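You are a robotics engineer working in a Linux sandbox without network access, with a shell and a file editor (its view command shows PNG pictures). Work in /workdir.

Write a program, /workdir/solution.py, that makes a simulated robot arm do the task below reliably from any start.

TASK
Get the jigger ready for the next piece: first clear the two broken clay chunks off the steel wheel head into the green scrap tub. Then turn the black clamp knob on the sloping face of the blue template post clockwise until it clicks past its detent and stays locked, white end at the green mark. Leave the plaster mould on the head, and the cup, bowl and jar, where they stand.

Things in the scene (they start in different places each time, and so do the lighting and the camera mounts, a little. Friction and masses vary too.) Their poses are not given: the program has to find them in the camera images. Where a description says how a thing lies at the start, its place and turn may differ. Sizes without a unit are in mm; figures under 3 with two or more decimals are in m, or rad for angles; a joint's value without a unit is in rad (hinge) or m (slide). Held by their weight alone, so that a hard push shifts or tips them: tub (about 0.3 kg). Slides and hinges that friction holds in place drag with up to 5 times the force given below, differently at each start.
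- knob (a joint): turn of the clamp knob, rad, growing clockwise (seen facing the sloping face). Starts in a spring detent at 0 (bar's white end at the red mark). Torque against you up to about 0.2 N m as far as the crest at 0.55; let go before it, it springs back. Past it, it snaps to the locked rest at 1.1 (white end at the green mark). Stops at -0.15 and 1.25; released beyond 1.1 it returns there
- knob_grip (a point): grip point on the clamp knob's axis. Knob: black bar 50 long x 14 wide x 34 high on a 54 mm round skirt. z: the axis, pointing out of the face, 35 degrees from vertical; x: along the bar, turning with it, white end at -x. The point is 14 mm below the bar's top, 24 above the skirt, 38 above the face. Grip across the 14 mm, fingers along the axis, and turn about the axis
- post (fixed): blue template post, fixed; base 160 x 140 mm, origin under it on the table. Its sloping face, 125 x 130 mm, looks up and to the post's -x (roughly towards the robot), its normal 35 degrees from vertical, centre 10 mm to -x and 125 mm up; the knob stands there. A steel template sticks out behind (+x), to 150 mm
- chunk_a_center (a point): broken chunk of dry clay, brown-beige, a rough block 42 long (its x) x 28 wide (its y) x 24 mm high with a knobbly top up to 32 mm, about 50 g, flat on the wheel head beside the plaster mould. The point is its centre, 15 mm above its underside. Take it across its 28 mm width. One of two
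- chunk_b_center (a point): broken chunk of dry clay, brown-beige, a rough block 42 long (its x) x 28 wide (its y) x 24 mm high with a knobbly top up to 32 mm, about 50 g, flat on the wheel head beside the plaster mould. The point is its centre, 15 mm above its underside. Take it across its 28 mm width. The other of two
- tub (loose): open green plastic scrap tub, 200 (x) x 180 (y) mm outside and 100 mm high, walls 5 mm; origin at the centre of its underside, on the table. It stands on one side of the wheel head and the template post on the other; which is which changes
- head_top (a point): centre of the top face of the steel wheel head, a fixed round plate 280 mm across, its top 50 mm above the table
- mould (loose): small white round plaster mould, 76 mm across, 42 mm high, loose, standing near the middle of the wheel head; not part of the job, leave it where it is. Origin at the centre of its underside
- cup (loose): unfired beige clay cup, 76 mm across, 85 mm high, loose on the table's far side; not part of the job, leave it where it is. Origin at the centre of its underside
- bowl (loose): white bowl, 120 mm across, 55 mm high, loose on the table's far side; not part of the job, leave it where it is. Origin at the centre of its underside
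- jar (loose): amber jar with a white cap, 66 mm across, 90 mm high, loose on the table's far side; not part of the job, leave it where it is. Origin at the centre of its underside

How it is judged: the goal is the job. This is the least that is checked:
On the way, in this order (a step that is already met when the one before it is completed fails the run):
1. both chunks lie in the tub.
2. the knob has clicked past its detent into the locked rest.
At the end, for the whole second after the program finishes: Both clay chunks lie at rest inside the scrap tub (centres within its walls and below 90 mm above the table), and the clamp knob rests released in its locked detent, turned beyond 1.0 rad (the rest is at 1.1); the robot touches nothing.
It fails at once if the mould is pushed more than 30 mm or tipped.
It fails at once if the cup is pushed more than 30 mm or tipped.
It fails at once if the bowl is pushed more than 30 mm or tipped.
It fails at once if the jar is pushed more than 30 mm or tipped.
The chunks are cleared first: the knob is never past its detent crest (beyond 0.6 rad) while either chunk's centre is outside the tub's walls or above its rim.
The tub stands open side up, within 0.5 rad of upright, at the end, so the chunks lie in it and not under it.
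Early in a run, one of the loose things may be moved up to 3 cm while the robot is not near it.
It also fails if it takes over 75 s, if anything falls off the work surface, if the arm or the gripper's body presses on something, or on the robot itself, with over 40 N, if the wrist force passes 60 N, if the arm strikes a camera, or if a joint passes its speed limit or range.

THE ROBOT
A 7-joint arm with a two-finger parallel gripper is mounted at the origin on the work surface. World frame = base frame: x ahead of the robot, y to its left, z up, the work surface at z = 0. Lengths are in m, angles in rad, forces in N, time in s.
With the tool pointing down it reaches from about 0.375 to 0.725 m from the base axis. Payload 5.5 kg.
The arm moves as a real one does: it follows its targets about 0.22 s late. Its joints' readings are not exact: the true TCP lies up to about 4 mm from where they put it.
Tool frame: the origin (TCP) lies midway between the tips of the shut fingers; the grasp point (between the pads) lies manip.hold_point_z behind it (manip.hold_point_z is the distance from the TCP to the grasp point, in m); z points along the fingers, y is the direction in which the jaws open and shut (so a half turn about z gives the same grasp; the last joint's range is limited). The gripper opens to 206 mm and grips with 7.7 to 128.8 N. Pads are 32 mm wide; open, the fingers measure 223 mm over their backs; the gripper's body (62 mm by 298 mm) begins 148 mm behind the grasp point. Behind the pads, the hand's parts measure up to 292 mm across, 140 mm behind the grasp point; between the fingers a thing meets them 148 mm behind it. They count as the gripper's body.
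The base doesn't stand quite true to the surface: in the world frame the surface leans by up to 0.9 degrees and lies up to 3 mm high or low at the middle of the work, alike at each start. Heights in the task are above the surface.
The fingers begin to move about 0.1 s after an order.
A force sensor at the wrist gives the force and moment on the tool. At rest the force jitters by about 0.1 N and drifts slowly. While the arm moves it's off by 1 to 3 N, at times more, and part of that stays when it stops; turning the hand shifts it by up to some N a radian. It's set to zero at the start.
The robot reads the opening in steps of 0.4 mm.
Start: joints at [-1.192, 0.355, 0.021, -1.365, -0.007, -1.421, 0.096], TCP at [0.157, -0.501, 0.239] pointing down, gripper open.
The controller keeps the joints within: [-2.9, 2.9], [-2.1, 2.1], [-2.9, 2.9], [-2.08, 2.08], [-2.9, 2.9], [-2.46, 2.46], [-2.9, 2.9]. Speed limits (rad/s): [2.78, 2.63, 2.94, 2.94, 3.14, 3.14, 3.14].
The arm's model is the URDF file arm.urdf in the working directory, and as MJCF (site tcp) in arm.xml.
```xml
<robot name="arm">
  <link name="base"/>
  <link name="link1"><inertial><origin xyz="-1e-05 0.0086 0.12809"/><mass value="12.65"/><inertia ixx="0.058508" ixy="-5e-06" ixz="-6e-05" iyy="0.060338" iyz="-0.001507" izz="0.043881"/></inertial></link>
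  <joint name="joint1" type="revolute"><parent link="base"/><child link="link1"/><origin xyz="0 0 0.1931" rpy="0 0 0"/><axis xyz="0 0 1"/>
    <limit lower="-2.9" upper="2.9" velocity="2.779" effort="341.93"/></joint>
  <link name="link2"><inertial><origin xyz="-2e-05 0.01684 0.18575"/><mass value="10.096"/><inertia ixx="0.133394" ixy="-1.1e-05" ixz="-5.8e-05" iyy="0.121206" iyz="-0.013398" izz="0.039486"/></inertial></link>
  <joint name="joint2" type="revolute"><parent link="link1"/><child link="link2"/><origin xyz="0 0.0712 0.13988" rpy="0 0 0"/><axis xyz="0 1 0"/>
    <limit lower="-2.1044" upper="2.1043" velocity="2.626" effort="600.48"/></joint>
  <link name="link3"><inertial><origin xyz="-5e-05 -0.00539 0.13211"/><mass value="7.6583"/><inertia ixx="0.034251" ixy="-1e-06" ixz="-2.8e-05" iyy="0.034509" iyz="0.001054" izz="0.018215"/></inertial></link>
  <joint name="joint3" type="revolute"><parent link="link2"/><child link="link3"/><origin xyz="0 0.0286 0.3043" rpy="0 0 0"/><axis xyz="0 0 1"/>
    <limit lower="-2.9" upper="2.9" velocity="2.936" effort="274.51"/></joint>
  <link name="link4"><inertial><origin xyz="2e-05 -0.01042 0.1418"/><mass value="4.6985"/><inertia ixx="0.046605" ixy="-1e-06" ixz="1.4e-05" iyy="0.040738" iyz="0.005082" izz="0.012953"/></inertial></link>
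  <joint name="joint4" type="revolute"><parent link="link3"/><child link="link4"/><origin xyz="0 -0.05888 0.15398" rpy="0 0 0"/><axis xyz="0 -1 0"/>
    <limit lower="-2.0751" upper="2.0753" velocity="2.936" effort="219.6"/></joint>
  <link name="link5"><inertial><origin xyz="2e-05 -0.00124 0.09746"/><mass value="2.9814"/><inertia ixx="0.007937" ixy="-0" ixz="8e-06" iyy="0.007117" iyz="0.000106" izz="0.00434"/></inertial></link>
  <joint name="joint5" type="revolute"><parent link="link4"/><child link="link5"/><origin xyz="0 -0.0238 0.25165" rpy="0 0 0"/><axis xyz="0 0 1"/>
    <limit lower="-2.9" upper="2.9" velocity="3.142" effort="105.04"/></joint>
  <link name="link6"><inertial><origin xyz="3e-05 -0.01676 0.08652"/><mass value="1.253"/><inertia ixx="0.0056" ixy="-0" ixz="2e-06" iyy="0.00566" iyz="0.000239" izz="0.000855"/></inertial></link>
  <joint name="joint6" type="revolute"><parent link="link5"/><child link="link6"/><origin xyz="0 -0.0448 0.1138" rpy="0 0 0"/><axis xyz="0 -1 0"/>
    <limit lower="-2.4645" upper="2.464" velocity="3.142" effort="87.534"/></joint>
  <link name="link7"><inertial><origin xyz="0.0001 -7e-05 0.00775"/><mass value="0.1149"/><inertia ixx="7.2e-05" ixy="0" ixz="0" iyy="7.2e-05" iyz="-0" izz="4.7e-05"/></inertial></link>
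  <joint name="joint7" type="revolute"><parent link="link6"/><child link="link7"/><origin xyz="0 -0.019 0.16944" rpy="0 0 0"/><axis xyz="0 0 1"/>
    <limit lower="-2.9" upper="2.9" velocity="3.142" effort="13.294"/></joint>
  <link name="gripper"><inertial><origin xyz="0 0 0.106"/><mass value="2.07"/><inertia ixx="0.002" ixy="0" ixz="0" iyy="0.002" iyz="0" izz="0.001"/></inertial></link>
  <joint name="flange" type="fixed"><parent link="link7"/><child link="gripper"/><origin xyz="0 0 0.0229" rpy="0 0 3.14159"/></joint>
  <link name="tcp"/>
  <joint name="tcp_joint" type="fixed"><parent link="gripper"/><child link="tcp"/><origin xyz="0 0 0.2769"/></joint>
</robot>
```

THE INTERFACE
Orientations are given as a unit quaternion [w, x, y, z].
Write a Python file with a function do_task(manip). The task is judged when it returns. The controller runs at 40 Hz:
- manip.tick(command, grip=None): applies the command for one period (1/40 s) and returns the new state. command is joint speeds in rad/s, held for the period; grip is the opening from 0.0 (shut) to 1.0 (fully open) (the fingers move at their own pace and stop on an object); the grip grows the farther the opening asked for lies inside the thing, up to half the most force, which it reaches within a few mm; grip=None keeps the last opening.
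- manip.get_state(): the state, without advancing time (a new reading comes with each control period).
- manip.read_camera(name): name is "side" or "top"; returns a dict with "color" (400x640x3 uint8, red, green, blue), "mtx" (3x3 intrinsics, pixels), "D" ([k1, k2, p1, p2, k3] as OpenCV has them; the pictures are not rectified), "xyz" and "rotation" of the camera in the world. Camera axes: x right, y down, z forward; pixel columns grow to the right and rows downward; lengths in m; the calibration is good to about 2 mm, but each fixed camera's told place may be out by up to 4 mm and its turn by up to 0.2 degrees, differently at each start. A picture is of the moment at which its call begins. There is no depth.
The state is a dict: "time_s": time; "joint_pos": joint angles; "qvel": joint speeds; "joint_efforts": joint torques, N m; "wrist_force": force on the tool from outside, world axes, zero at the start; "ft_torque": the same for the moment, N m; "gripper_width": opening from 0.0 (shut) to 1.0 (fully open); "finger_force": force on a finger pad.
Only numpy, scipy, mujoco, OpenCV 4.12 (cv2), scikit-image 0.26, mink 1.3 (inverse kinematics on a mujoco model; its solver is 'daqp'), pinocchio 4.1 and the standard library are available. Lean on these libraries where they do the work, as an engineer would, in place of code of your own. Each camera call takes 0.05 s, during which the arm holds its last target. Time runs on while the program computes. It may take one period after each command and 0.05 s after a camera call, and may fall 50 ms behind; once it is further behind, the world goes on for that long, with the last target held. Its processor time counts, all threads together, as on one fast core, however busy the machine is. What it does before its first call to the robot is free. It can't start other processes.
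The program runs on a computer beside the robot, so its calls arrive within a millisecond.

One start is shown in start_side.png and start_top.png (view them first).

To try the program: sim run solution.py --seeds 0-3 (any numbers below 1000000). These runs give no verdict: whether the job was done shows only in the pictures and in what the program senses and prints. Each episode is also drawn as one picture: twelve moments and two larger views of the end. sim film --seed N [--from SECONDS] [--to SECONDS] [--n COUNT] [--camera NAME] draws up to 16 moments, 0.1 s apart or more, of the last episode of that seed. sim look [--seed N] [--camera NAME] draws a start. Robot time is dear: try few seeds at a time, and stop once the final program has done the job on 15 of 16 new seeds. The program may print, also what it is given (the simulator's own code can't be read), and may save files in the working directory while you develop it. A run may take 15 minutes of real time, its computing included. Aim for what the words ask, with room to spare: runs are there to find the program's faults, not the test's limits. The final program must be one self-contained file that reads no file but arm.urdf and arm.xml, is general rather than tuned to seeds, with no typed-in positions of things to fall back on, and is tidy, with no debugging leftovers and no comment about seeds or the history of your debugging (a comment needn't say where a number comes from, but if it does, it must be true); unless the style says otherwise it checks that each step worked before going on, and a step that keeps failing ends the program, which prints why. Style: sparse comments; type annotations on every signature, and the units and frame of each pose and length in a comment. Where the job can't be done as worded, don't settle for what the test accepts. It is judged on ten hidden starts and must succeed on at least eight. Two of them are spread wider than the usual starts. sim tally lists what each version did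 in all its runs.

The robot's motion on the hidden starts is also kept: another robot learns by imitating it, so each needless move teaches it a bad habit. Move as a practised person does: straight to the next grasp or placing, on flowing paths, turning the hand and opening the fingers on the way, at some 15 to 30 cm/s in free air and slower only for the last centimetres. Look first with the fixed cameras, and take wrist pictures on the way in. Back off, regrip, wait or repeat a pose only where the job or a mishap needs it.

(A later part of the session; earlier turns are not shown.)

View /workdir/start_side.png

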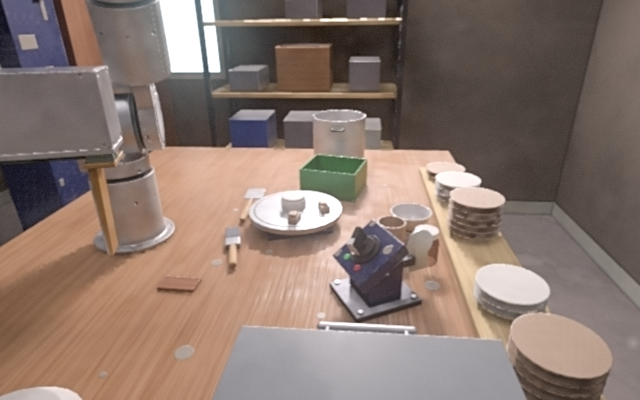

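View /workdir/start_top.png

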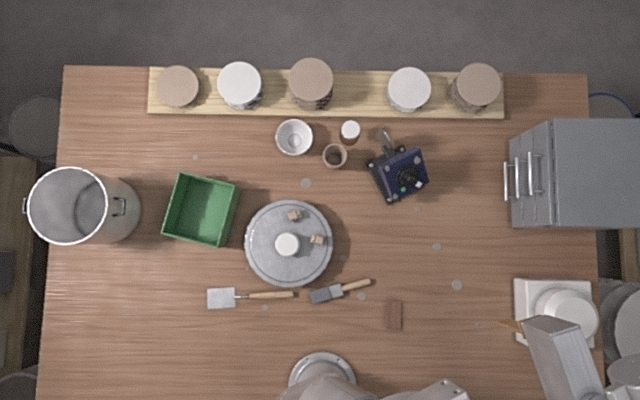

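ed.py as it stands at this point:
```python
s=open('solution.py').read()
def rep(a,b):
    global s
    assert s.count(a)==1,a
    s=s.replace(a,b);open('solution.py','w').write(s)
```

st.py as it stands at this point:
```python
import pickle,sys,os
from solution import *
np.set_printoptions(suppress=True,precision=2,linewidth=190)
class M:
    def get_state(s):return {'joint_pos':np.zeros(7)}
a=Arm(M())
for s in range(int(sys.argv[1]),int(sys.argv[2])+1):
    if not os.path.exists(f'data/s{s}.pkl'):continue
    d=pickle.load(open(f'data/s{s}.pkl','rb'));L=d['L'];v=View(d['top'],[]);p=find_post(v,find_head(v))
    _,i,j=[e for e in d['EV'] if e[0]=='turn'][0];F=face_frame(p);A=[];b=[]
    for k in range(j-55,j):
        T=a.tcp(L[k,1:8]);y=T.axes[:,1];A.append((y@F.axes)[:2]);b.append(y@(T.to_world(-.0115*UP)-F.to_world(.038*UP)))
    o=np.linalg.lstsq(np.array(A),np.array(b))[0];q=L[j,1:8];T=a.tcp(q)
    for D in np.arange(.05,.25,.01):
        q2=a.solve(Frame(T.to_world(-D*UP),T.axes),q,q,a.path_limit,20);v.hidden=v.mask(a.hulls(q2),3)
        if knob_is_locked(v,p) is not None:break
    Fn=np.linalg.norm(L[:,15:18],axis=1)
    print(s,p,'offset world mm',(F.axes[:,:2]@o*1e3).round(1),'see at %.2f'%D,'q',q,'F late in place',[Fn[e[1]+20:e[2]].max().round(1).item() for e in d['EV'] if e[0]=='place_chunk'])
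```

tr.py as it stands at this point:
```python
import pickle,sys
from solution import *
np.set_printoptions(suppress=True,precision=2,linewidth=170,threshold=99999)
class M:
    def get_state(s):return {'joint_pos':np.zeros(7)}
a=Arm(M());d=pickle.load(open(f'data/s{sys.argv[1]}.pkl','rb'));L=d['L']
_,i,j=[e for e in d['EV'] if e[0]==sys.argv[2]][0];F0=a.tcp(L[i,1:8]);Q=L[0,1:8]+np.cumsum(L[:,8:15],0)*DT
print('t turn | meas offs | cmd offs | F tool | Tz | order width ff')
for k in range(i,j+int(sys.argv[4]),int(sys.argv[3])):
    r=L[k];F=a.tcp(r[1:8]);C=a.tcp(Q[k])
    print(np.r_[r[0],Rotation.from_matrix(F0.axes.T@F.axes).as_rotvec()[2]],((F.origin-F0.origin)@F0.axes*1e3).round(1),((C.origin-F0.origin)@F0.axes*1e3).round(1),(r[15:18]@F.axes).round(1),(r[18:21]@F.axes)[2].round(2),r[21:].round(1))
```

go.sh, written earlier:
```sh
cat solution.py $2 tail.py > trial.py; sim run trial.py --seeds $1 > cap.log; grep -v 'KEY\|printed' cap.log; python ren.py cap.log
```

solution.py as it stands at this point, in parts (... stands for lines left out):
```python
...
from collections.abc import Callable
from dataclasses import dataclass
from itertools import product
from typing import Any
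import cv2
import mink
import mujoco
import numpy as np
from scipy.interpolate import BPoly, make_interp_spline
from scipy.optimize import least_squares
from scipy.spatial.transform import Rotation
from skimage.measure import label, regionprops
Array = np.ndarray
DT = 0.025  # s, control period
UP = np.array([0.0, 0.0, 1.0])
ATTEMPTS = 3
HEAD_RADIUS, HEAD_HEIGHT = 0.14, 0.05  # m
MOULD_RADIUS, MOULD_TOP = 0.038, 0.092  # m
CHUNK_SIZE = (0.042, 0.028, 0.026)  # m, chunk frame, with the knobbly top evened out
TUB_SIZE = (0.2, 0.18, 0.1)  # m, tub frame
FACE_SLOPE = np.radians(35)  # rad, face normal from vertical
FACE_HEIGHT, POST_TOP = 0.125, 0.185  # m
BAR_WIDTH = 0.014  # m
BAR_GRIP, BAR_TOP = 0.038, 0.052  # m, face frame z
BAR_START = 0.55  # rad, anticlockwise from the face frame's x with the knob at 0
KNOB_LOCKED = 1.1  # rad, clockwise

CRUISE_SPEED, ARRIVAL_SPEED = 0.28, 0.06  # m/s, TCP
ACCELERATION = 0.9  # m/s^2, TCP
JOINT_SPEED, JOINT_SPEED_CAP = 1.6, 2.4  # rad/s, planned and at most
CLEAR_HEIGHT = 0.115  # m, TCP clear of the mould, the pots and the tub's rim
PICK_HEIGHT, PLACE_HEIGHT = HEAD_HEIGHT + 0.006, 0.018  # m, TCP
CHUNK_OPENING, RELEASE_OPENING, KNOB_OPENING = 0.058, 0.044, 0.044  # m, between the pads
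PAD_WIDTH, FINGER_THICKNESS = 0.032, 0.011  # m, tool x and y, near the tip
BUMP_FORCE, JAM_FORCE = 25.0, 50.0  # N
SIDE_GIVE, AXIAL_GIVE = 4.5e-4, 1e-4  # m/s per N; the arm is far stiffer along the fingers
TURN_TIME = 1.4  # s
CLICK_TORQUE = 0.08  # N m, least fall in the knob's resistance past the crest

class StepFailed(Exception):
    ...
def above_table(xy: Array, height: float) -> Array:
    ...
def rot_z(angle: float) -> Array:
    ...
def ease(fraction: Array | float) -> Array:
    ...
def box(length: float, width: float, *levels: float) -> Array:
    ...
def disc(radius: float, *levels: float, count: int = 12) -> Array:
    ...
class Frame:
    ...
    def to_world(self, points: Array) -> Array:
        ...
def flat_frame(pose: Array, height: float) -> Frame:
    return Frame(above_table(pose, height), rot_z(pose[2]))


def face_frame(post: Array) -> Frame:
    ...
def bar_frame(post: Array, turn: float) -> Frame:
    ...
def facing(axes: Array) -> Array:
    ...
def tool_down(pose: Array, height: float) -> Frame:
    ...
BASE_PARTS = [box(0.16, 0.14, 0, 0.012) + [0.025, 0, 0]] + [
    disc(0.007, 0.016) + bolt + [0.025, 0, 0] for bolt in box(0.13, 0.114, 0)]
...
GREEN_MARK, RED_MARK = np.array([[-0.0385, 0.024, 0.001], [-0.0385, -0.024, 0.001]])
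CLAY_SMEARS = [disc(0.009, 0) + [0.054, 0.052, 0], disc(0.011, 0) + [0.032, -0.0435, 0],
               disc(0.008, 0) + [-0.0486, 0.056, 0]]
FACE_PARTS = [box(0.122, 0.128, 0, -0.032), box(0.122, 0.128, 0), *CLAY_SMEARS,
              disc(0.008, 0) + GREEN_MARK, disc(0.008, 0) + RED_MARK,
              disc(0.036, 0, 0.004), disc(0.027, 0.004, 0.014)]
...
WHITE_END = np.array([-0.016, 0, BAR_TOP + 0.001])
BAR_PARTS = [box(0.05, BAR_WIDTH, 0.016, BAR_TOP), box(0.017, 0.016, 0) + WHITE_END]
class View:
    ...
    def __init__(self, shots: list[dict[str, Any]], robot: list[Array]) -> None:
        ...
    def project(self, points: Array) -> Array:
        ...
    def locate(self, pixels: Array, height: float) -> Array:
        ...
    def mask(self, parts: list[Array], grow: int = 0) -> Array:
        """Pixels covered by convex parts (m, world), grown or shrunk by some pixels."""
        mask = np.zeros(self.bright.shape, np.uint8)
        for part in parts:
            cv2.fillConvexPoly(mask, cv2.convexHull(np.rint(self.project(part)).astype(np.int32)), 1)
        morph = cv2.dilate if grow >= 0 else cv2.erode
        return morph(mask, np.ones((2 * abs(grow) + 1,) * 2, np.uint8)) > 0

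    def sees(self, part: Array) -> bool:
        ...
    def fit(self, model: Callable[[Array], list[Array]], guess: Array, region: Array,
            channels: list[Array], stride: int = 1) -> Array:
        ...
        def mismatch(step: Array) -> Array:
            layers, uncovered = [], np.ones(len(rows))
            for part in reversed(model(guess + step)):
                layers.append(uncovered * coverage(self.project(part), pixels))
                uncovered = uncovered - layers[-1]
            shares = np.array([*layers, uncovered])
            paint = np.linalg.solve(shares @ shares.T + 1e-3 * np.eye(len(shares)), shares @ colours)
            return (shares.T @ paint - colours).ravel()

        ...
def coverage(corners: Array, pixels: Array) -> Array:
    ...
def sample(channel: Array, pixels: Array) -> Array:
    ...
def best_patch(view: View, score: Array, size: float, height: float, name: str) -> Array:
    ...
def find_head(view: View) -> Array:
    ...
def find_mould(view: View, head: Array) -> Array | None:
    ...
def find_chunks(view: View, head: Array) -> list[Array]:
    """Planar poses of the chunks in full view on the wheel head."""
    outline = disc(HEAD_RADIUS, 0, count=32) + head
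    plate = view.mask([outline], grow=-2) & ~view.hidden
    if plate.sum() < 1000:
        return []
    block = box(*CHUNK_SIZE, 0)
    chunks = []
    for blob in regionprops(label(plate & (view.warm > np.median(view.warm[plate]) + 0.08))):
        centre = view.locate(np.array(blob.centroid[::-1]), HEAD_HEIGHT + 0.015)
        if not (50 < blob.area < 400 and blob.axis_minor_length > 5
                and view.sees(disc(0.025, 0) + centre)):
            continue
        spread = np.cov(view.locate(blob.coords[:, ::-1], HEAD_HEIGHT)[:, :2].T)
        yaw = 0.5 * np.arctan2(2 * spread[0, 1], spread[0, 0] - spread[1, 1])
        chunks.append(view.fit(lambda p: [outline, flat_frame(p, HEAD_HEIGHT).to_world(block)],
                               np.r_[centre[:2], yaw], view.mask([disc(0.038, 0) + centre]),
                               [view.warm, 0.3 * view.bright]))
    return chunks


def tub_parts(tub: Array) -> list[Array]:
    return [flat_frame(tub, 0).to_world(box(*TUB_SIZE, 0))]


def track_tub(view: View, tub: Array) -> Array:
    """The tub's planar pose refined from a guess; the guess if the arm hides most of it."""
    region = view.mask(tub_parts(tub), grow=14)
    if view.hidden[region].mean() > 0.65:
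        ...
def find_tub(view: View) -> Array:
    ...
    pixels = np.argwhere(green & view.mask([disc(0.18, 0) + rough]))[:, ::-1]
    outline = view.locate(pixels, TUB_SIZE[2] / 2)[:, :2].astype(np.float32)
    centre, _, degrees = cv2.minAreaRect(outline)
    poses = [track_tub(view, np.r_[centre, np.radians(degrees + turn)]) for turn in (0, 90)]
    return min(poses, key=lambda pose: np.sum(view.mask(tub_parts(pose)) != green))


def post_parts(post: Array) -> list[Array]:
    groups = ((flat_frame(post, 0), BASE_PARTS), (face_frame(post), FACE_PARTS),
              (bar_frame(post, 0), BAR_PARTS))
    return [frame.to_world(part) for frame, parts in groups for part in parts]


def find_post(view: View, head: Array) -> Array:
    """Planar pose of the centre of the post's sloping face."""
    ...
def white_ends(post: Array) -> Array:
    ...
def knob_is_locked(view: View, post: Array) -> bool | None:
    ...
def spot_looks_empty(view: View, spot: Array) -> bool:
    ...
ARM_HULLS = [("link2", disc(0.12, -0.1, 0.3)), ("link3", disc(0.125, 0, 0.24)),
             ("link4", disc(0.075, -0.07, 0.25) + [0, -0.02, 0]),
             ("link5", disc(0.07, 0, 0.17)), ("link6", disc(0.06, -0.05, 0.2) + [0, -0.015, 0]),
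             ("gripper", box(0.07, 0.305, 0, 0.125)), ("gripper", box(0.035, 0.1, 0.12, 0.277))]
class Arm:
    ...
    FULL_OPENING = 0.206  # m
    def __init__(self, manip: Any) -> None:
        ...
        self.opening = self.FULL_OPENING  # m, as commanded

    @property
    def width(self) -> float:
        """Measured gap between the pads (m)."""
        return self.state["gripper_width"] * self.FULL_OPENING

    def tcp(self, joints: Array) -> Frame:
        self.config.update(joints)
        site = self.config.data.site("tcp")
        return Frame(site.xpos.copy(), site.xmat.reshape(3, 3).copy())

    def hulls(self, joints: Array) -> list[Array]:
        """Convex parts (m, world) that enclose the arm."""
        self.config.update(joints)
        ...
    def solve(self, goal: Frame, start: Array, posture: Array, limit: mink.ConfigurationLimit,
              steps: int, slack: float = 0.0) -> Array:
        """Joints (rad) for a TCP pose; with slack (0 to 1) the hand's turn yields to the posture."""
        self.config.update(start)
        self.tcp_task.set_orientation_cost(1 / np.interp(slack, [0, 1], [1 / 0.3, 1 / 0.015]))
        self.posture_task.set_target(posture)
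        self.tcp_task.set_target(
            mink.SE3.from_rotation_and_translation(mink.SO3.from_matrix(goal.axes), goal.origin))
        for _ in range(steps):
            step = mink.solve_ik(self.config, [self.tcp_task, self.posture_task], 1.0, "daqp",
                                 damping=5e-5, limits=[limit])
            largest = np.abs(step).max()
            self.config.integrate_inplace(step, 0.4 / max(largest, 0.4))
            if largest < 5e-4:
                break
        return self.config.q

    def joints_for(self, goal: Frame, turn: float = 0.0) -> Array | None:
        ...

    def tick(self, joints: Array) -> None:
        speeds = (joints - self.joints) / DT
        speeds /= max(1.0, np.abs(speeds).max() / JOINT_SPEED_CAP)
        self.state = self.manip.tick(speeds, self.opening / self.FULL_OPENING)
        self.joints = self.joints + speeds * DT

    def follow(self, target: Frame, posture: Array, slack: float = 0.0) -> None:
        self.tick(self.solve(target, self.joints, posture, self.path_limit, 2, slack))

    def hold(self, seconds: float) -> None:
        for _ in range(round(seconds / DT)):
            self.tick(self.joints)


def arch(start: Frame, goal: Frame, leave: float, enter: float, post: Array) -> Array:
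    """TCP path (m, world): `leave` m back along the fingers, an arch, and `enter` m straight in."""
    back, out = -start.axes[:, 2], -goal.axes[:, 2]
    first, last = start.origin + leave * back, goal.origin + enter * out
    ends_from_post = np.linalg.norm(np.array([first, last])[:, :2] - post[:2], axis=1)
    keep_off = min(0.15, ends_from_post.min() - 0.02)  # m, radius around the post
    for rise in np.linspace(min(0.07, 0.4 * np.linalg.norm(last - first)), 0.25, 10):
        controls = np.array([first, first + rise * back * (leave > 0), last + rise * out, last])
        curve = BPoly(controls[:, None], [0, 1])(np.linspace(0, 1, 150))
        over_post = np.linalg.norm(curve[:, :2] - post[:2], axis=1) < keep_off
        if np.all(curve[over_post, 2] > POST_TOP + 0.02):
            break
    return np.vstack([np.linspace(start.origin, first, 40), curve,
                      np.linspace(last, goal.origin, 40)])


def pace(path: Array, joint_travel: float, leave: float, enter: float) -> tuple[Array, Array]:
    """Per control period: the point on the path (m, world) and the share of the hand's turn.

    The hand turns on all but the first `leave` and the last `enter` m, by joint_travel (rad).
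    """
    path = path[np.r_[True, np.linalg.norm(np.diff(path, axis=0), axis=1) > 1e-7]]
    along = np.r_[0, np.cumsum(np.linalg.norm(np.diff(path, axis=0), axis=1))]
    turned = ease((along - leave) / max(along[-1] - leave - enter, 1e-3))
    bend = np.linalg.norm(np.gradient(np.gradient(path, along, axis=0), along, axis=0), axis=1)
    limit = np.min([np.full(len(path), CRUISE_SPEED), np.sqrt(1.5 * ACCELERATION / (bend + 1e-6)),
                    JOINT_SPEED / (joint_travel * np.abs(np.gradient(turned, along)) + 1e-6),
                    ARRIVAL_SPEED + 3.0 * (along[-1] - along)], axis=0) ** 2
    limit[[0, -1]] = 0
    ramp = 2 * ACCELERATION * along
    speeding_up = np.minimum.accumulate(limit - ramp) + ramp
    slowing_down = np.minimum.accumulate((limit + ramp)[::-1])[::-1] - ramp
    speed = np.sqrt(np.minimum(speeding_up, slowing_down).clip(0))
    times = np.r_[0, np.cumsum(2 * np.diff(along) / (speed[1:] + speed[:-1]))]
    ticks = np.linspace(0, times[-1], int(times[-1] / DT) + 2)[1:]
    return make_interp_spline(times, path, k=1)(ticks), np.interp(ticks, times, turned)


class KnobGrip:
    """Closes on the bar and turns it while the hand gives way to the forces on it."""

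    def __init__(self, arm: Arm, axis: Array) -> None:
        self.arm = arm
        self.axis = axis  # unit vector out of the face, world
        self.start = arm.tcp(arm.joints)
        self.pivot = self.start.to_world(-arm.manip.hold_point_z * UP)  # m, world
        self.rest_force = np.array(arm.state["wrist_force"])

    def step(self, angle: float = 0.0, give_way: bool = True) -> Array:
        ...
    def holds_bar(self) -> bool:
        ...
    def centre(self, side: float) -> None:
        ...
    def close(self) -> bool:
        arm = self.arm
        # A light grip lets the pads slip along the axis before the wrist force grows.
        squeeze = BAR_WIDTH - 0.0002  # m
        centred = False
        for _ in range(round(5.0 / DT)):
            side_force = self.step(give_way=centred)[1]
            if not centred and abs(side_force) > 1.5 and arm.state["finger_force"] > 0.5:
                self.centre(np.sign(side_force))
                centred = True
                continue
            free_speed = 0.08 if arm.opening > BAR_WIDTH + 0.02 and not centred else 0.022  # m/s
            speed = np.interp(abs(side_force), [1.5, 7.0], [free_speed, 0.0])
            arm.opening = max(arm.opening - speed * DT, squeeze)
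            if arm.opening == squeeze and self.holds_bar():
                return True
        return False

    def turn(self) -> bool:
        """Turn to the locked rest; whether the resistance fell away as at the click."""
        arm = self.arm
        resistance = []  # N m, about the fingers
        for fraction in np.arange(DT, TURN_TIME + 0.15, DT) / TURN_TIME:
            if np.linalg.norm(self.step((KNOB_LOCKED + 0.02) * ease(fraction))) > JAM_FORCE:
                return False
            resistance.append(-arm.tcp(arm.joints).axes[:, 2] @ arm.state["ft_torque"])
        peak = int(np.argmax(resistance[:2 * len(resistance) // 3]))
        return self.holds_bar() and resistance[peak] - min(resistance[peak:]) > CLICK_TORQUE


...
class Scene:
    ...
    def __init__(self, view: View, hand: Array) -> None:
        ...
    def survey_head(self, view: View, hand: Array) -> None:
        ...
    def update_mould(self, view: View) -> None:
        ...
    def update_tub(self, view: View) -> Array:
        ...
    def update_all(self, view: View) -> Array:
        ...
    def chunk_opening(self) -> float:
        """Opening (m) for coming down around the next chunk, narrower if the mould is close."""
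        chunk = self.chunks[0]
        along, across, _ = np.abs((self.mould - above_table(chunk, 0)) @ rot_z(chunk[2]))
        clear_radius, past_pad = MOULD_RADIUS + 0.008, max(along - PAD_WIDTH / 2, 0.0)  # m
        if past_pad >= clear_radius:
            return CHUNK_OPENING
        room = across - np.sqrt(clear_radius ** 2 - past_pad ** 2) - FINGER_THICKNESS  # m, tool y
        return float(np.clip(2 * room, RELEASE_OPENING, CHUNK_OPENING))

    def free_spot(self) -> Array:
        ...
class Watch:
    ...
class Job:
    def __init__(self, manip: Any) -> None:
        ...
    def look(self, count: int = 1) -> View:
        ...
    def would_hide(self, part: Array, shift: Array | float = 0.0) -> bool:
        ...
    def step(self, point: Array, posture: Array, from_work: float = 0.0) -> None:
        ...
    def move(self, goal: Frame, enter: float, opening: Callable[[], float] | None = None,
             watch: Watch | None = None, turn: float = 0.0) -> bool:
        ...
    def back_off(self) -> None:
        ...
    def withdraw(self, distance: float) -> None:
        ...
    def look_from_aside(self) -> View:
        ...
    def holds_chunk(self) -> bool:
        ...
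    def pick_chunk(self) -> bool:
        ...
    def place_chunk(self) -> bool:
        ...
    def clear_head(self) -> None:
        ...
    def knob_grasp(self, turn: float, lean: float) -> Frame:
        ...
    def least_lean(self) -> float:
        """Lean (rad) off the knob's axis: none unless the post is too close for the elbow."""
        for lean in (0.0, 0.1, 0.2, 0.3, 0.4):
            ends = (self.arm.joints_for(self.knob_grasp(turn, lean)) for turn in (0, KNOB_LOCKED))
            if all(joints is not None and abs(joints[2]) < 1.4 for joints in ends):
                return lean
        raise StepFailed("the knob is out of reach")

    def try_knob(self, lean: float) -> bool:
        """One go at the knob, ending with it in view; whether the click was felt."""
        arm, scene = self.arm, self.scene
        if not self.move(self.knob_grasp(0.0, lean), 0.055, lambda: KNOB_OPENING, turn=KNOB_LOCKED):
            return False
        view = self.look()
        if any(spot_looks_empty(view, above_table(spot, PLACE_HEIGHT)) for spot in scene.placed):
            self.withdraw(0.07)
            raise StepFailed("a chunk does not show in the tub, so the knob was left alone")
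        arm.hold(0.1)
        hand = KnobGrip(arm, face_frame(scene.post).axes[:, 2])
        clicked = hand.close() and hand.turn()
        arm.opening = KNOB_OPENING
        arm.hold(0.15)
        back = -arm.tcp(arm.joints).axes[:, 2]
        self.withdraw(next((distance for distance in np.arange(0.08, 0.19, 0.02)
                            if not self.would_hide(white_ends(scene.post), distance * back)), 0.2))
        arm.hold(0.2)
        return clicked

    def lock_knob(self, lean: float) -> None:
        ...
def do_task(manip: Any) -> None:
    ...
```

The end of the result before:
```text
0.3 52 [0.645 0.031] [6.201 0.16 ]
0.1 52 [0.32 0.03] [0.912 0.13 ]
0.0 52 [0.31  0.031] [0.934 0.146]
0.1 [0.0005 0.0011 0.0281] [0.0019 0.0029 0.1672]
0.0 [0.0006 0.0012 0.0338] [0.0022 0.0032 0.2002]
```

```bash
cd /workdir; python - <<'E'
from ed import *
rep("0.3 * view.bright","0.1 * view.bright")
rep("CHUNK_OPENING, RELEASE_OPENING, KNOB_OPENING = 0.058, 0.044, 0.044  # m, between the pads","CHUNK_OPENING, TIGHT_OPENING = 0.058, 0.044  # m, between the pads\nRELEASE_OPENING, KNOB_OPENING = 0.05, 0.044  # m, between the pads")
rep("2 * room, RELEASE_OPENING","2 * room, TIGHT_OPENING")
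rep('''-> Frame:
    return Frame(above_table(pose, height), rot_z''','''-> Frame:
    """Upright frame at a planar pose and a height (m)."""
    return Frame(above_table(pose, height), rot_z''')
rep('''def tub_parts(tub: Array) -> list[Array]:
''','''def tub_parts(tub: Array) -> list[Array]:
    """Convex parts (m, world) of the tub at a planar pose."""
''')
rep('''def post_parts(post: Array) -> list[Array]:
''','''def post_parts(post: Array) -> list[Array]:
    """Convex parts (m, world) of the post at a planar pose, with the knob at 0."""
''')
rep('''    def tcp(self, joints: Array) -> Frame:
''','''    def tcp(self, joints: Array) -> Frame:
        """TCP pose (m, world) for joint angles (rad)."""
''')
rep('''slack: float = 0.0) -> None:
''','''slack: float = 0.0) -> None:
        """One period toward a TCP pose (m, world)."""
''')
rep('"""Joints (rad) for a TCP pose; with slack (0 to 1) the hand\'s turn yields to the posture."""','"""Joints (rad) for a TCP pose; slack (0 to 1) lets its turn yield to the posture."""')
rep("def arch(start","def arch(start")
E
awk 'length>100{print FILENAME": "FNR": "length}' solution.py; wc -l solution.py; python - <<'E'
import ast,re
s=open('/workdir/solution.py').read();t=ast.parse(s)
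for n in ast.walk(t):
    if isinstance(n,ast.FunctionDef):
        if n.returns is None or any(a.annotation is None and a.arg!='self' for a in n.args.args):print('ann',n.name)
        if len(re.findall(r'\b'+n.name+r'\b',s))<2:print('unused',n.name)
for c in set(re.findall(r'\b[A-Z][A-Z_]{2,}\b',s)):
    if s.count(c)<2:print('unused',c)
E
sim run solution.py --seeds 100-107
```

```text
solution.py: 171: 101
solution.py: 191: 101
804 solution.py
unused do_task
unused INTER_LINEAR
seed 100: ran (21.69 s, 0.14 s of it while the program computed)
  peaks (forces smoothed over 0.04 s; joint_speed as a share of its limit): {'wrist_N': 21.13, 'joint_speed': 0.43}
  printed:
    Both chunks are in the tub and the knob is locked.
seed 101: ran (22.72 s, 0.17 s of it while the program computed)
  peaks (forces smoothed over 0.04 s; joint_speed as a share of its limit): {'wrist_N': 16.47, 'joint_speed': 0.48}
  printed:
    Both chunks are in the tub and the knob is locked.
seed 102: ran (24.4 s, 0.17 s of it while the program computed)
  peaks (forces smoothed over 0.04 s; joint_speed as a share of its limit): {'wrist_N': 30.18, 'joint_speed': 0.34}
  printed:
    Both chunks are in the tub and the knob is locked.
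seed 103: ran (21.75 s, 0.15 s of it while the program computed)
  peaks (forces smoothed over 0.04 s; joint_speed as a share of its limit): {'wrist_N': 19.98, 'joint_speed': 0.51}
  printed:
    Both chunks are in the tub and the knob is locked.
seed 104: ran (21.53 s, 0.13 s of it while the program computed)
  peaks (forces smoothed over 0.04 s; joint_speed as a share of its limit): {'wrist_N': 25.81, 'joint_speed': 0.53}
  printed:
    Both chunks are in the tub and the knob is locked.
seed 105: ran (45.23 s, 0.2 s of it while the program computed)
  peaks (forces smoothed over 0.04 s; joint_speed as a share of its limit): {'wrist_N': 53.98, 'joint_speed': 0.63}
  printed:
    Stopped: the knob did not lock in 3 attempts.
seed 106: ran (21.12 s, 0.17 s of it while the program computed)
  peaks (forces smoothed over 0.04 s; joint_speed as a share of its limit): {'wrist_N': 20.43, 'joint_speed': 0.36}
  printed:
    Both chunks are in the tub and the knob is locked.
seed 107: ran (21.99 s, 0.19 s of it while the program computed)
  peaks (forces smoothed over 0.04 s; joint_speed as a share of its limit): {'wrist_N': 19.45, 'joint_speed': 0.36}
  printed:
    Both chunks are in the tub and the knob is locked.
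seed 100 drawn, picture: /workdir/pics/film_46_100.png
seed 101 drawn, picture: /workdir/pics/film_46_101.png
seed 102 drawn, picture: /workdir/pics/film_46_102.png
seed 103 drawn, picture: /workdir/pics/film_46_103.png
seed 104 drawn, picture: /workdir/pics/film_46_104.png
seed 105 drawn, picture: /workdir/pics/film_46_105.png
seed 106 drawn, picture: /workdir/pics/film_46_106.png
seed 107 drawn, picture: /workdir/pics/film_46_107.png
8 run
```

```bash
cd /workdir; printf '\nATTEMPTS=1\n' > inj.py; sh go.sh 105 inj.py | grep -v 'tub shift\|chunks \['; python st.py 105 105; python tr.py 105 close 2 30
```

View /workdir/pics/film_46_105.png

```text
seed 105: ran (25.22 s, 0.19 s of it while the program computed)
  peaks (forces smoothed over 0.04 s; joint_speed as a share of its limit): {'wrist_N': 53.89, 'joint_speed': 0.62}
    pick_chunk True t=4.24 Fmax=8.9 w,f [28. 25.]
    place_chunk True t=7.49 Fmax=12.5 w,f [29.8  0. ]
    pick_chunk True t=10.72 Fmax=8.3 w,f [28.  24.9]
    place_chunk True t=13.47 Fmax=12.1 w,f [29.8  0. ]
    centre None t=18.39 Fmax=20.3 w,f [14.4  8. ]
    close True t=18.77 Fmax=21.5 w,f [14.4  4.6]
    turn False t=19.17 Fmax=50.9 w,f [14.  23.4]
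    knob_is_locked False t=23.77 Fmax=0.5 w,f [43.8  0. ]
    Stopped: the knob did not lock in 1 attempts.
seed 105 drawn, picture: /workdir/pics/film_47_105.png
1 run
105 [0.46 0.23 0.22] offset world mm [14.6 18.6 12.9] see at 0.17 q [ 1.61  0.46 -0.89 -2.    0.05 -0.54  0.13] F late in place [3.4, 4.3]
t turn | meas offs | cmd offs | F tool | Tz | order width ff
[17.07  0.  ] [0. 0. 0.] [-0.9 -1.5  6.7] [-1.6 -0.4  0.3] 0.03 [44.  44.2  0. ]
[17.12 -0.  ] [ 0.2 -0.4  1.8] [-0.9 -1.5  6.7] [-1.2  0.1  0.5] 0.02 [40.  44.2  0. ]
[17.17 -0.  ] [ 0.2 -0.9  3.1] [-0.9 -1.5  6.7] [-1.4  0.1  0.2] 0.03 [36.  44.2  0. ]
[17.22 -0.  ] [ 0.2 -1.3  3.9] [-0.9 -1.5  6.7] [-1.1 -0.1  0.5] 0.02 [33.4 41.9  0. ]
[17.27 -0.  ] [ 0.2 -1.6  4.5] [-0.9 -1.5  6.7] [-1.3 -0.   0.4] 0.03 [32.3 38.5  0. ]
[17.32 -0.  ] [ 0.3 -1.8  4.9] [-0.9 -1.5  6.7] [-1.2 -0.1  0.1] 0.04 [31.2 35.5  0. ]
[17.37 -0.  ] [ 0.3 -1.9  5.2] [-0.9 -1.5  6.7] [-1.3 -0.1  0.1] 0.02 [30.1 33.6  0. ]
[17.42 -0.  ] [ 0.3 -1.9  5.4] [-0.9 -1.5  6.7] [-1.2 -0.1  0.1] 0.02 [29.  32.1  0. ]
[17.47 -0.  ] [ 0.2 -1.9  5.6] [-0.9 -1.5  6.7] [-1.2 -0.3 -0.2] 0.01 [27.9 31.   0. ]
[17.52 -0.  ] [ 0.1 -1.8  5.8] [-0.9 -1.5  6.7] [-1.1 -0.3 -0.2] 0.02 [26.8 29.8  0. ]
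[17.57 -0.  ] [ 0.  -1.8  6. ] [-0.9 -1.5  6.7] [-1.1 -0.2 -0.1] 0.01 [25.8 28.7  0. ]
[17.62 -0.  ] [-0.1 -1.7  6.1] [-0.9 -1.5  6.7] [-1.2 -0.4 -0.2] 0.03 [24.7 27.6  0. ]
[17.67 -0.  ] [-0.1 -1.6  6.2] [-0.9 -1.5  6.7] [-1.2 -0.3  0.1] 0.02 [23.6 26.4  0. ]
[17.72 -0.  ] [-0.2 -1.6  6.3] [-0.9 -1.5  6.7] [-1.3 -0.4 -0.1] 0.03 [22.5 25.3  0. ]
[17.77 -0.  ] [-0.2 -1.5  6.3] [-0.9 -1.5  6.7] [-1.2 -0.4 -0.3] 0.02 [21.4 24.2  0. ]
[17.82 -0.  ] [-0.2 -1.5  6.4] [-0.9 -1.5  6.7] [-1.3 -0.3 -0.3] 0.01 [20.3 23.4  0. ]
[17.87 -0.  ] [-0.2 -1.5  6.4] [-0.9 -1.5  6.7] [-1.2 -0.5 -0.3] 0.02 [19.2 22.3  0. ]
[17.92 -0.  ] [-0.3 -1.5  6.4] [-0.9 -1.5  6.7] [-1.1 -0.4 -0.2] 0.0 [18.1 21.2  0. ]
[17.97 -0.  ] [-0.3 -1.5  6.4] [-0.9 -1.5  6.7] [-1.1 -0.4 -0.3] 0.01 [17. 20.  0.]
[18.02 -0.  ] [-0.3 -1.5  6.4] [-0.9 -1.5  6.7] [-1.2 -0.3 -0.3] 0.01 [15.9 18.9  0. ]
[18.07 -0.  ] [-0.3 -1.5  6.5] [-0.9 -1.5  6.7] [-1.2 -0.4 -0.3] 0.01 [14.8 17.8  0.1]
[18.12 -0.  ] [-0.3 -1.8  6.5] [-0.9 -1.6  6.7] [-2.2 -8.7 -6.8] 0.01 [14.2 16.6  4.1]
[18.17 -0.  ] [-0.3 -2.3  6.6] [-0.9 -2.6  6.7] [ -2.  -10.4  -8.8] 0.02 [14.2 15.5  4.8]
[18.22 -0.  ] [-0.3 -2.7  6.6] [-0.9 -3.2  6.7] [ -1.9 -11.4 -10.3] 0.05 [14.2 14.7  5.6]
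[18.27 -0.  ] [-0.3 -2.9  6.6] [-0.9 -3.2  6.7] [ -2.  -11.   -9.9] 0.06 [14.2 14.4  5.6]
[18.32 -0.  ] [-0.3 -2.9  6.7] [-0.9 -3.2  6.7] [ -1.2 -12.7 -11.3] 0.09 [14.2 14.4  6.7]
[18.37 -0.  ] [-0.3 -2.9  6.7] [-0.9 -3.2  6.7] [ -2.4 -13.9 -13.1] 0.09 [14.2 14.4  7.6]
[18.42 -0.  ] [-0.3 -2.9  6.8] [-0.9 -3.2  6.7] [ -2.2 -14.7 -15. ] 0.07 [14.2 14.4  8.4]
[18.47 -0.  ] [-0.3 -2.9  6.9] [-0.9 -3.5  6.6] [ -1.6 -13.7 -14.8] 0.06 [14.2 14.4  8.2]
[18.52 -0.  ] [-0.3 -2.9  6.9] [-0.9 -3.7  6.5] [ -1.8 -13.  -14.8] 0.05 [14.2 14.4  8. ]
[18.57 -0.  ] [-0.3 -2.9  6.9] [-0.9 -4.   6.5] [ -1.6 -13.1 -15.2] 0.04 [14.2 14.4  8.3]
[18.62 -0.  ] [-0.3 -2.9  6.9] [-0.9 -4.3  6.4] [ -1.2 -13.4 -15.6] 0.04 [14.2 14.4  8.5]
[18.67 -0.  ] [-0.3 -2.9  6.9] [-0.9 -4.5  6.3] [ -0.9 -13.1 -15.9] 0.05 [14.2 14.4  8.5]
[18.72 -0.  ] [-0.3 -3.   6.9] [-0.9 -4.8  6.3] [ -0.5  -8.8 -12.6] 0.02 [14.2 14.4  6.7]
[18.77 -0.  ] [-0.3 -3.1  6.9] [-0.9 -4.9  6.2] [-0.3 -3.2 -9.1] 0.03 [14.1 14.4  4.6]
[18.82 -0.  ] [-0.3 -3.2  7. ] [-0.9 -5.   6.2] [-0.5  1.3 -6. ] 0.01 [13.8 14.4  3.2]
[18.87 -0.  ] [-0.3 -3.3  7. ] [-0.9 -5.   6.1] [-0.6  3.4 -5.9] 0.0 [13.8 14.4  3.2]
[18.92  0.  ] [-0.3 -3.3  7. ] [-0.9 -4.9  6.1] [-0.5  3.5 -7. ] -0.08 [13.8 14.   9.2]
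[18.97  0.  ] [-0.3 -3.3  7. ] [-0.9 -4.9  6.1] [-0.3  4.9 -7.1] -0.08 [13.8 14.  10.7]
[19.02  0.01] [-0.4 -3.5  7. ] [-0.9 -4.9  6. ] [ 3.  17.5 -9.8] -0.18 [13.8 14.  13.8]
[19.07  0.02] [-0.5 -3.6  7.2] [-0.8 -4.5  6. ] [ 10.2  24.7 -22.6] -0.26 [13.8 14.  15.3]
[19.12  0.03] [-0.8 -3.5  7.5] [-0.5 -4.1  5.9] [ 13.1  26.2 -32.5] -0.26 [13.8 14.  18.6]
[19.17  0.06] [-0.7 -3.4  7.7] [-0.2 -3.6  5.7] [  5.2  26.6 -43. ] -0.28 [13.8 14.  23.4]
[19.22  0.09] [-0.5 -3.2  7.8] [-0.2 -3.6  5.7] [ -0.8  23.6 -49.9] -0.29 [44.  14.  26.5]
[19.27  0.12] [-0.5 -2.8  7.9] [-0.2 -3.6  5.7] [  0.1  15.3 -50.7] -0.25 [44.  14.  26.3]
[19.32  0.15] [-0.4 -3.   7.9] [-0.2 -3.6  5.7] [-0.7  1.8 -0.3] 0.04 [44.  19.6  0.2]
[19.37  0.17] [-1.  -2.9  7.9] [-0.2 -3.5  3.5] [-1.6  0.6  0.8] 0.02 [44.  29.8  0. ]
[19.42  0.18] [-1.9 -2.5  7.9] [-0.3 -3.4  1.2] [-1.   1.2  0.6] 0.03 [44.  38.9  0. ]
[19.47  0.19] [-2.9 -2.4  7.5] [-0.3 -3.2 -4.1] [-1.9  0.8  0.8] 0.02 [44.  42.3  0. ]
[19.52  0.2 ] [-3.4 -3.   6.4] [ -0.3  -2.9 -11.7] [-2.2  1.5  1.1] 0.03 [44.  43.4  0. ]
```

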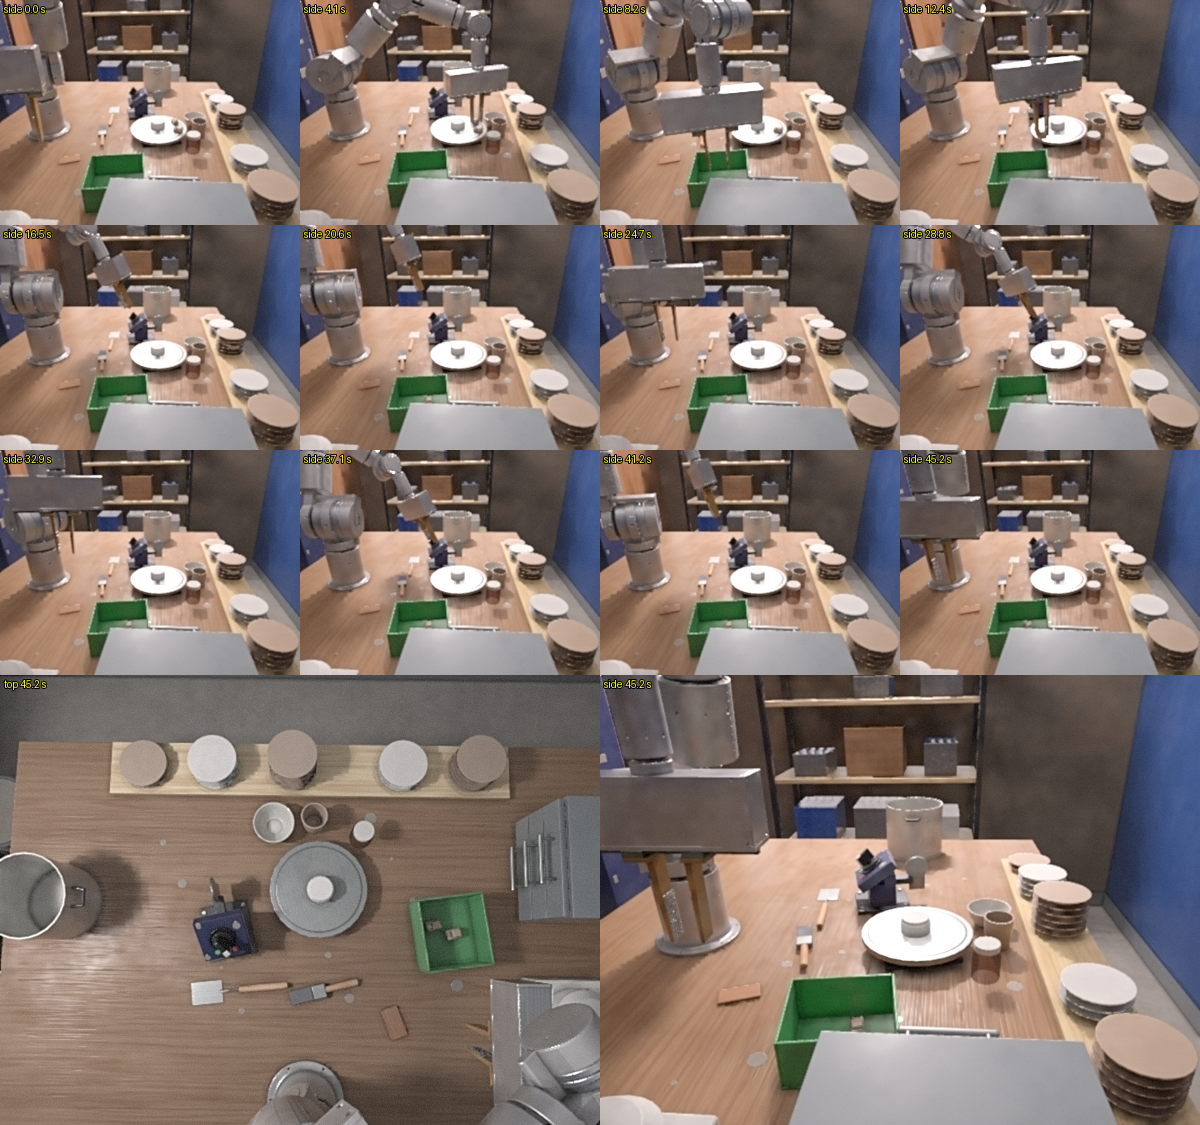

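```bash
cd /workdir; python - <<'E'
from ed import *
rep('''        # A light grip lets the pads slip along the axis before the wrist force grows.
        squeeze = BAR_WIDTH - 0.0002  # m
''','')
rep("speed * DT, squeeze)","speed * DT, self.LIGHT_GRIP)")
rep("== squeeze and","== self.LIGHT_GRIP and")
rep('''to the forces on it."""
''','''to the forces on it."""

    LIGHT_GRIP = BAR_WIDTH - 0.0002  # m; the pads slip along the axis before the force grows
    MOST_PLAY = 0.005  # m by which the jaws may ease off
''')
rep('''    def turn(self) -> bool:''','''    def turn(self, leaning: bool) -> bool:''')
rep('''        for fraction in np.arange(DT, TURN_TIME + 0.15, DT) / TURN_TIME:
            if np.linalg.norm(self.step((KNOB_LOCKED + 0.02) * ease(fraction))) > JAM_FORCE:
                return False
''','''        # A leaning hand needs the whole arm to turn, which tracks less well than the last joint.
        play, duration = (self.MOST_PLAY, 1.5 * TURN_TIME) if leaning else (0.0, TURN_TIME)
        for fraction in np.arange(DT, duration + 0.15, DT) / duration:
            arm.opening = self.LIGHT_GRIP + play
            force = np.linalg.norm(self.step((KNOB_LOCKED + 0.02) * ease(fraction)))
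            if force > JAM_FORCE:
                return False
            play = max(play, np.interp(force, [15.0, 35.0], [0.0, self.MOST_PLAY]))
''')
rep("return self.holds_bar() and resistance","return resistance")
rep("hand.turn()","hand.turn(lean > 0)")
rep("abs(joints[2]) < 1.4","abs(joints[2]) < 1.7")
rep('''            cv2.fillConvexPoly(mask, cv2.convexHull(np.rint(self.project(part)).astype(np.int32)), 1)
''','''            corners = np.rint(self.project(part)).astype(np.int32)
            cv2.fillConvexPoly(mask, cv2.convexHull(corners), 1)
''')
rep('''            paint = np.linalg.solve(shares @ shares.T + 1e-3 * np.eye(len(shares)), shares @ colours)
''','''            overlaps = shares @ shares.T + 1e-3 * np.eye(len(shares))
            paint = np.linalg.solve(overlaps, shares @ colours)
''')
E
sed -i 's/bad=lean>0/bad=lean>0 or abs(L[-60,2])>1.3/' kin.py; python kin.py; python - <<'E'
from solution import *
class M:
    hold_point_z=.0115
    def get_state(s):return {'joint_pos':np.zeros(7)}
j=Job.__new__(Job);j.manip=M();j.arm=Arm(M());j.scene=Scene.__new__(Scene);j.scene.post=np.array([.46,.23,.22])
for l in(0,.1,.2,.3):print(l,[j.arm.joints_for(j.knob_grasp(t,l)) for t in(0,1.1)])
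E
sh go.sh 105 | grep -v 'tub shift\|chunks \['; python tr.py 105 turn 4 8;  printf '\nJob.least_lean=lambda s:.4\n' > inj.py; sh go.sh 102,25 inj.py | grep -v 'tub shift\|chunks \[\|_chunk'
```

```text
19 post [0.42 0.27 0.31] rc [0.74 0.61] lean 0.2 err 0.2 v 1.8 acc 28@739/442/774 post 0.023 self 0.24 q [ 1.65  0.37 -1.01 -2.04  0.51 -0.49  0.57]
52 post [0.4  0.35 0.66] rc [0.66 0.53] lean 0.1 err 0.2 v 1.5 acc 17@704/420/737 post 0.025 self 0.28 q [ 1.65  0.52 -1.13 -1.98  1.04 -0.59 -0.2 ]
79 post [ 0.41 -0.22 -0.52] rc [0.39 0.56] lean 0.3 err 0.1 v 1.1 acc 10@720/434/764 post 0.022 self 0.29 q [ 0.24  0.34 -0.98 -1.94  0.73 -0.8  -0.09]
89 post [0.4  0.37 0.56] rc [0.67 0.55] lean 0.1 err 0.1 v 1.5 acc 15@827/521/861 post 0.025 self 0.28 q [ 1.72  0.47 -0.99 -1.99  0.73 -0.44  0.28]
94 post [ 0.41 -0.28 -0.33] rc [0.71 0.53] lean 0.2 err 0.2 v 1.5 acc 12@640/503/850 post 0.023 self 0.25 q [-0.05  0.46 -1.01 -1.87  0.97 -0.94 -0.66]
104 post [0.43 0.29 0.36] rc [0.66 0.69] lean 0.2 err 0.1 v 1.6 acc 17@743/445/781 post 0.023 self 0.27 q [ 1.48  0.32 -0.85 -2.02  0.43 -0.49  0.55]
112 post [ 0.4  -0.22 -0.  ] rc [0.61 0.71] lean 0.3 err 0.2 v 1.4 acc 13@610/484/819 post 0.022 self 0.21 q [-0.14  0.55 -0.98 -1.74  0.92 -1.22 -0.92]
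0 [None, None]
0.1 [array([ 1.73097494,  0.67027854, -1.19114123, -1.99509971,  0.68732739,
       -0.49002268, -0.53492412]), None]
0.2 [array([ 1.59938083,  0.45213267, -0.87575462, -1.99509953,  0.02165389,
       -0.54157751,  0.07489407]), array([ 1.41294336,  0.36648836, -0.92425677, -1.99509963,  0.49720518,
       -0.51570653,  0.49936389])]
0.3 [array([ 1.20623426,  0.27555608, -0.38844391, -1.9950993 , -0.34320158,
       -0.726856  ,  0.35836161]), array([ 0.96412608,  0.19788587, -0.48650946, -1.9950998 ,  0.25905225,
       -0.60797133,  0.59889381])]
seed 105: ran (23.79 s, 0.19 s of it while the program computed)
  peaks (forces smoothed over 0.04 s; joint_speed as a share of its limit): {'wrist_N': 27.94, 'joint_speed': 0.51}
    pick_chunk True t=4.24 Fmax=8.9 w,f [28. 25.]
    place_chunk True t=7.49 Fmax=12.5 w,f [29.8  0. ]
    pick_chunk True t=10.72 Fmax=8.3 w,f [28.  24.9]
    place_chunk True t=13.47 Fmax=12.1 w,f [29.8  0. ]
    centre None t=18.39 Fmax=20.3 w,f [14.4  8. ]
    close True t=18.77 Fmax=21.5 w,f [14.4  4.6]
    turn True t=20.99 Fmax=28.3 w,f [18.9  5.3]
    knob_is_locked True t=22.39 Fmax=1.3 w,f [43.8  0. ]
    Both chunks are in the tub and the knob is locked.
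seed 105 drawn, picture: /workdir/pics/film_48_105.png
1 run
t turn | meas offs | cmd offs | F tool | Tz | order width ff
[18.79  0.  ] [0. 0. 0.] [-0.6 -1.8 -0.8] [-0.4 -0.9 -7.3] 0.02 [18.8 14.4  3.8]
[18.89  0.  ] [-0.  -0.3  0. ] [-0.6 -1.8 -0.8] [-1.1 -1.4 -1.8] 0.02 [18.8 15.9  0.6]
[18.99  0.  ] [ 0.  -0.5  0. ] [-0.6 -1.8 -0.8] [-1.1 -0.3 -0.2] 0.01 [18.8 18.5  0. ]
[19.09  0.01] [-0.2 -1.3  0.1] [-0.6 -1.9 -0.8] [-1.2  0.2  0.1] 0.01 [18.8 18.9  0.1]
[19.19  0.03] [-0.7 -2.6  0.3] [-0.5 -1.8 -0.8] [ 5.6 18.7 -9.3] -0.22 [18.8 18.9  9.2]
[19.29  0.06] [-0.7 -2.6  0.4] [-0.2 -1.1 -0.9] [  7.   21.1 -16. ] -0.23 [18.8 18.9 10.9]
[19.39  0.1 ] [-0.5 -2.1  0.4] [-0.  -0.4 -1.1] [  5.4  17.4 -17. ] -0.22 [18.8 18.9 10.4]
[19.49  0.16] [-0.1 -1.4  0.3] [ 0.2  0.1 -1.2] [  4.8  12.5 -11.4] -0.21 [18.8 18.9  8.7]
[19.59  0.22] [ 0.3 -0.5  0.2] [ 0.4  0.5 -1.3] [ 6.4 10.4 -6.6] -0.21 [18.8 18.9  6.9]
[19.69  0.29] [0.5 0.3 0.1] [ 0.7  0.7 -1.3] [ 5.7  5.8 -3.5] -0.21 [18.8 18.9  6.1]
[19.79  0.36] [0.4 0.8 0. ] [ 1.   0.8 -1.3] [ 6.7  3.2 -0.4] -0.23 [18.8 18.9  6.2]
[19.89  0.43] [ 0.2  1.3 -0.1] [ 1.4  0.9 -1.3] [10.3  2.6  5.3] -0.22 [18.8 18.9  7.2]
[19.99  0.51] [-0.3  1.7 -0.2] [ 1.9  1.  -1.3] [12.4  2.8  3.3] -0.21 [18.8 18.9  7.2]
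[20.09  0.59] [-0.5  2.  -0.3] [ 2.4  1.3 -1.3] [7.4 9.7 6.4] -0.21 [18.8 18.9  6.3]
[20.19  0.66] [-0.5  2.3 -0.4] [ 2.4  1.7 -1.1] [ 2.2 13.7 10.7] -0.18 [18.8 18.9  6.5]
[20.29  0.74] [-0.8  1.9 -0.2] [ 2.3  1.9 -1. ] [-2.5  5.6 -0.1] 0.02 [18.8 18.9  2. ]
[20.39  0.81] [-0.9  1.9 -0.1] [ 2.2  2.1 -1. ] [-0.2 10.6 -8. ] 0.05 [18.8 18.9  5. ]
[20.49  0.87] [-1.   2.2 -0. ] [ 2.   2.4 -1. ] [  2.3  12.8 -10.7] 0.04 [18.8 18.9  6.7]
[20.59  0.93] [-1.1  2.4  0. ] [ 1.7  2.8 -1.1] [  4.2  15.4 -12.5] 0.01 [18.8 18.9  7.9]
[20.69  0.98] [-1.2  2.7  0.1] [ 1.4  3.3 -1.1] [  5.5  15.9 -14. ] -0.02 [18.8 18.9  8.4]
[20.79  1.02] [-1.3  2.9  0.1] [ 1.1  3.8 -1.1] [  5.9  14.3 -11.7] -0.05 [18.8 18.9  7.9]
[20.89  1.05] [-1.4  3.1  0.1] [ 0.8  4.3 -1. ] [ 5.1 11.6 -6.5] -0.07 [18.8 18.9  6.6]
[20.99  1.07] [-1.5  3.3  0. ] [ 0.5  4.6 -1. ] [ 3.7  8.8 -2.1] -0.07 [18.8 18.9  5.3]
[21.09  1.08] [-1.5  3.5 -0. ] [ 0.5  4.6 -1. ] [ 2.1  7.1 -0.5] -0.04 [44.  18.9  4.4]
[21.19  1.09] [-0.7  3.5 -0.3] [ 0.3  5.  -3. ] [-0.8  0.4  0.1] 0.05 [44.  34.8  0. ]
seed 102: ran (25.07 s, 0.14 s of it while the program computed)
  peaks (forces smoothed over 0.04 s; joint_speed as a share of its limit): {'wrist_N': 37.43, 'joint_speed': 0.25}
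    centre None t=18.79 Fmax=38.4 w,f [17.8 12.7]
    close True t=19.89 Fmax=38.4 w,f [14.   7.5]
    turn True t=22.12 Fmax=23.4 w,f [18.9  1.7]
    knob_is_locked None t=23.67 Fmax=0.3 w,f [43.8  0. ]
    Both chunks are in the tub and the knob is locked.
seed 25: ran (23.13 s, 0.13 s of it while the program computed)
  peaks (forces smoothed over 0.04 s; joint_speed as a share of its limit): {'wrist_N': 16.59, 'joint_speed': 0.33}
    centre None t=16.88 Fmax=15.9 w,f [20.8  4.2]
    close True t=17.96 Fmax=15.9 w,f [14.4  3.1]
    turn True t=20.18 Fmax=15.4 w,f [18.9  0. ]
    knob_is_locked True t=21.73 Fmax=0.6 w,f [43.8  0. ]
    Both chunks are in the tub and the knob is locked.
seed 25 drawn, picture: /workdir/pics/film_50_25.png
seed 102 drawn, picture: /workdir/pics/film_50_102.png
2 run
```

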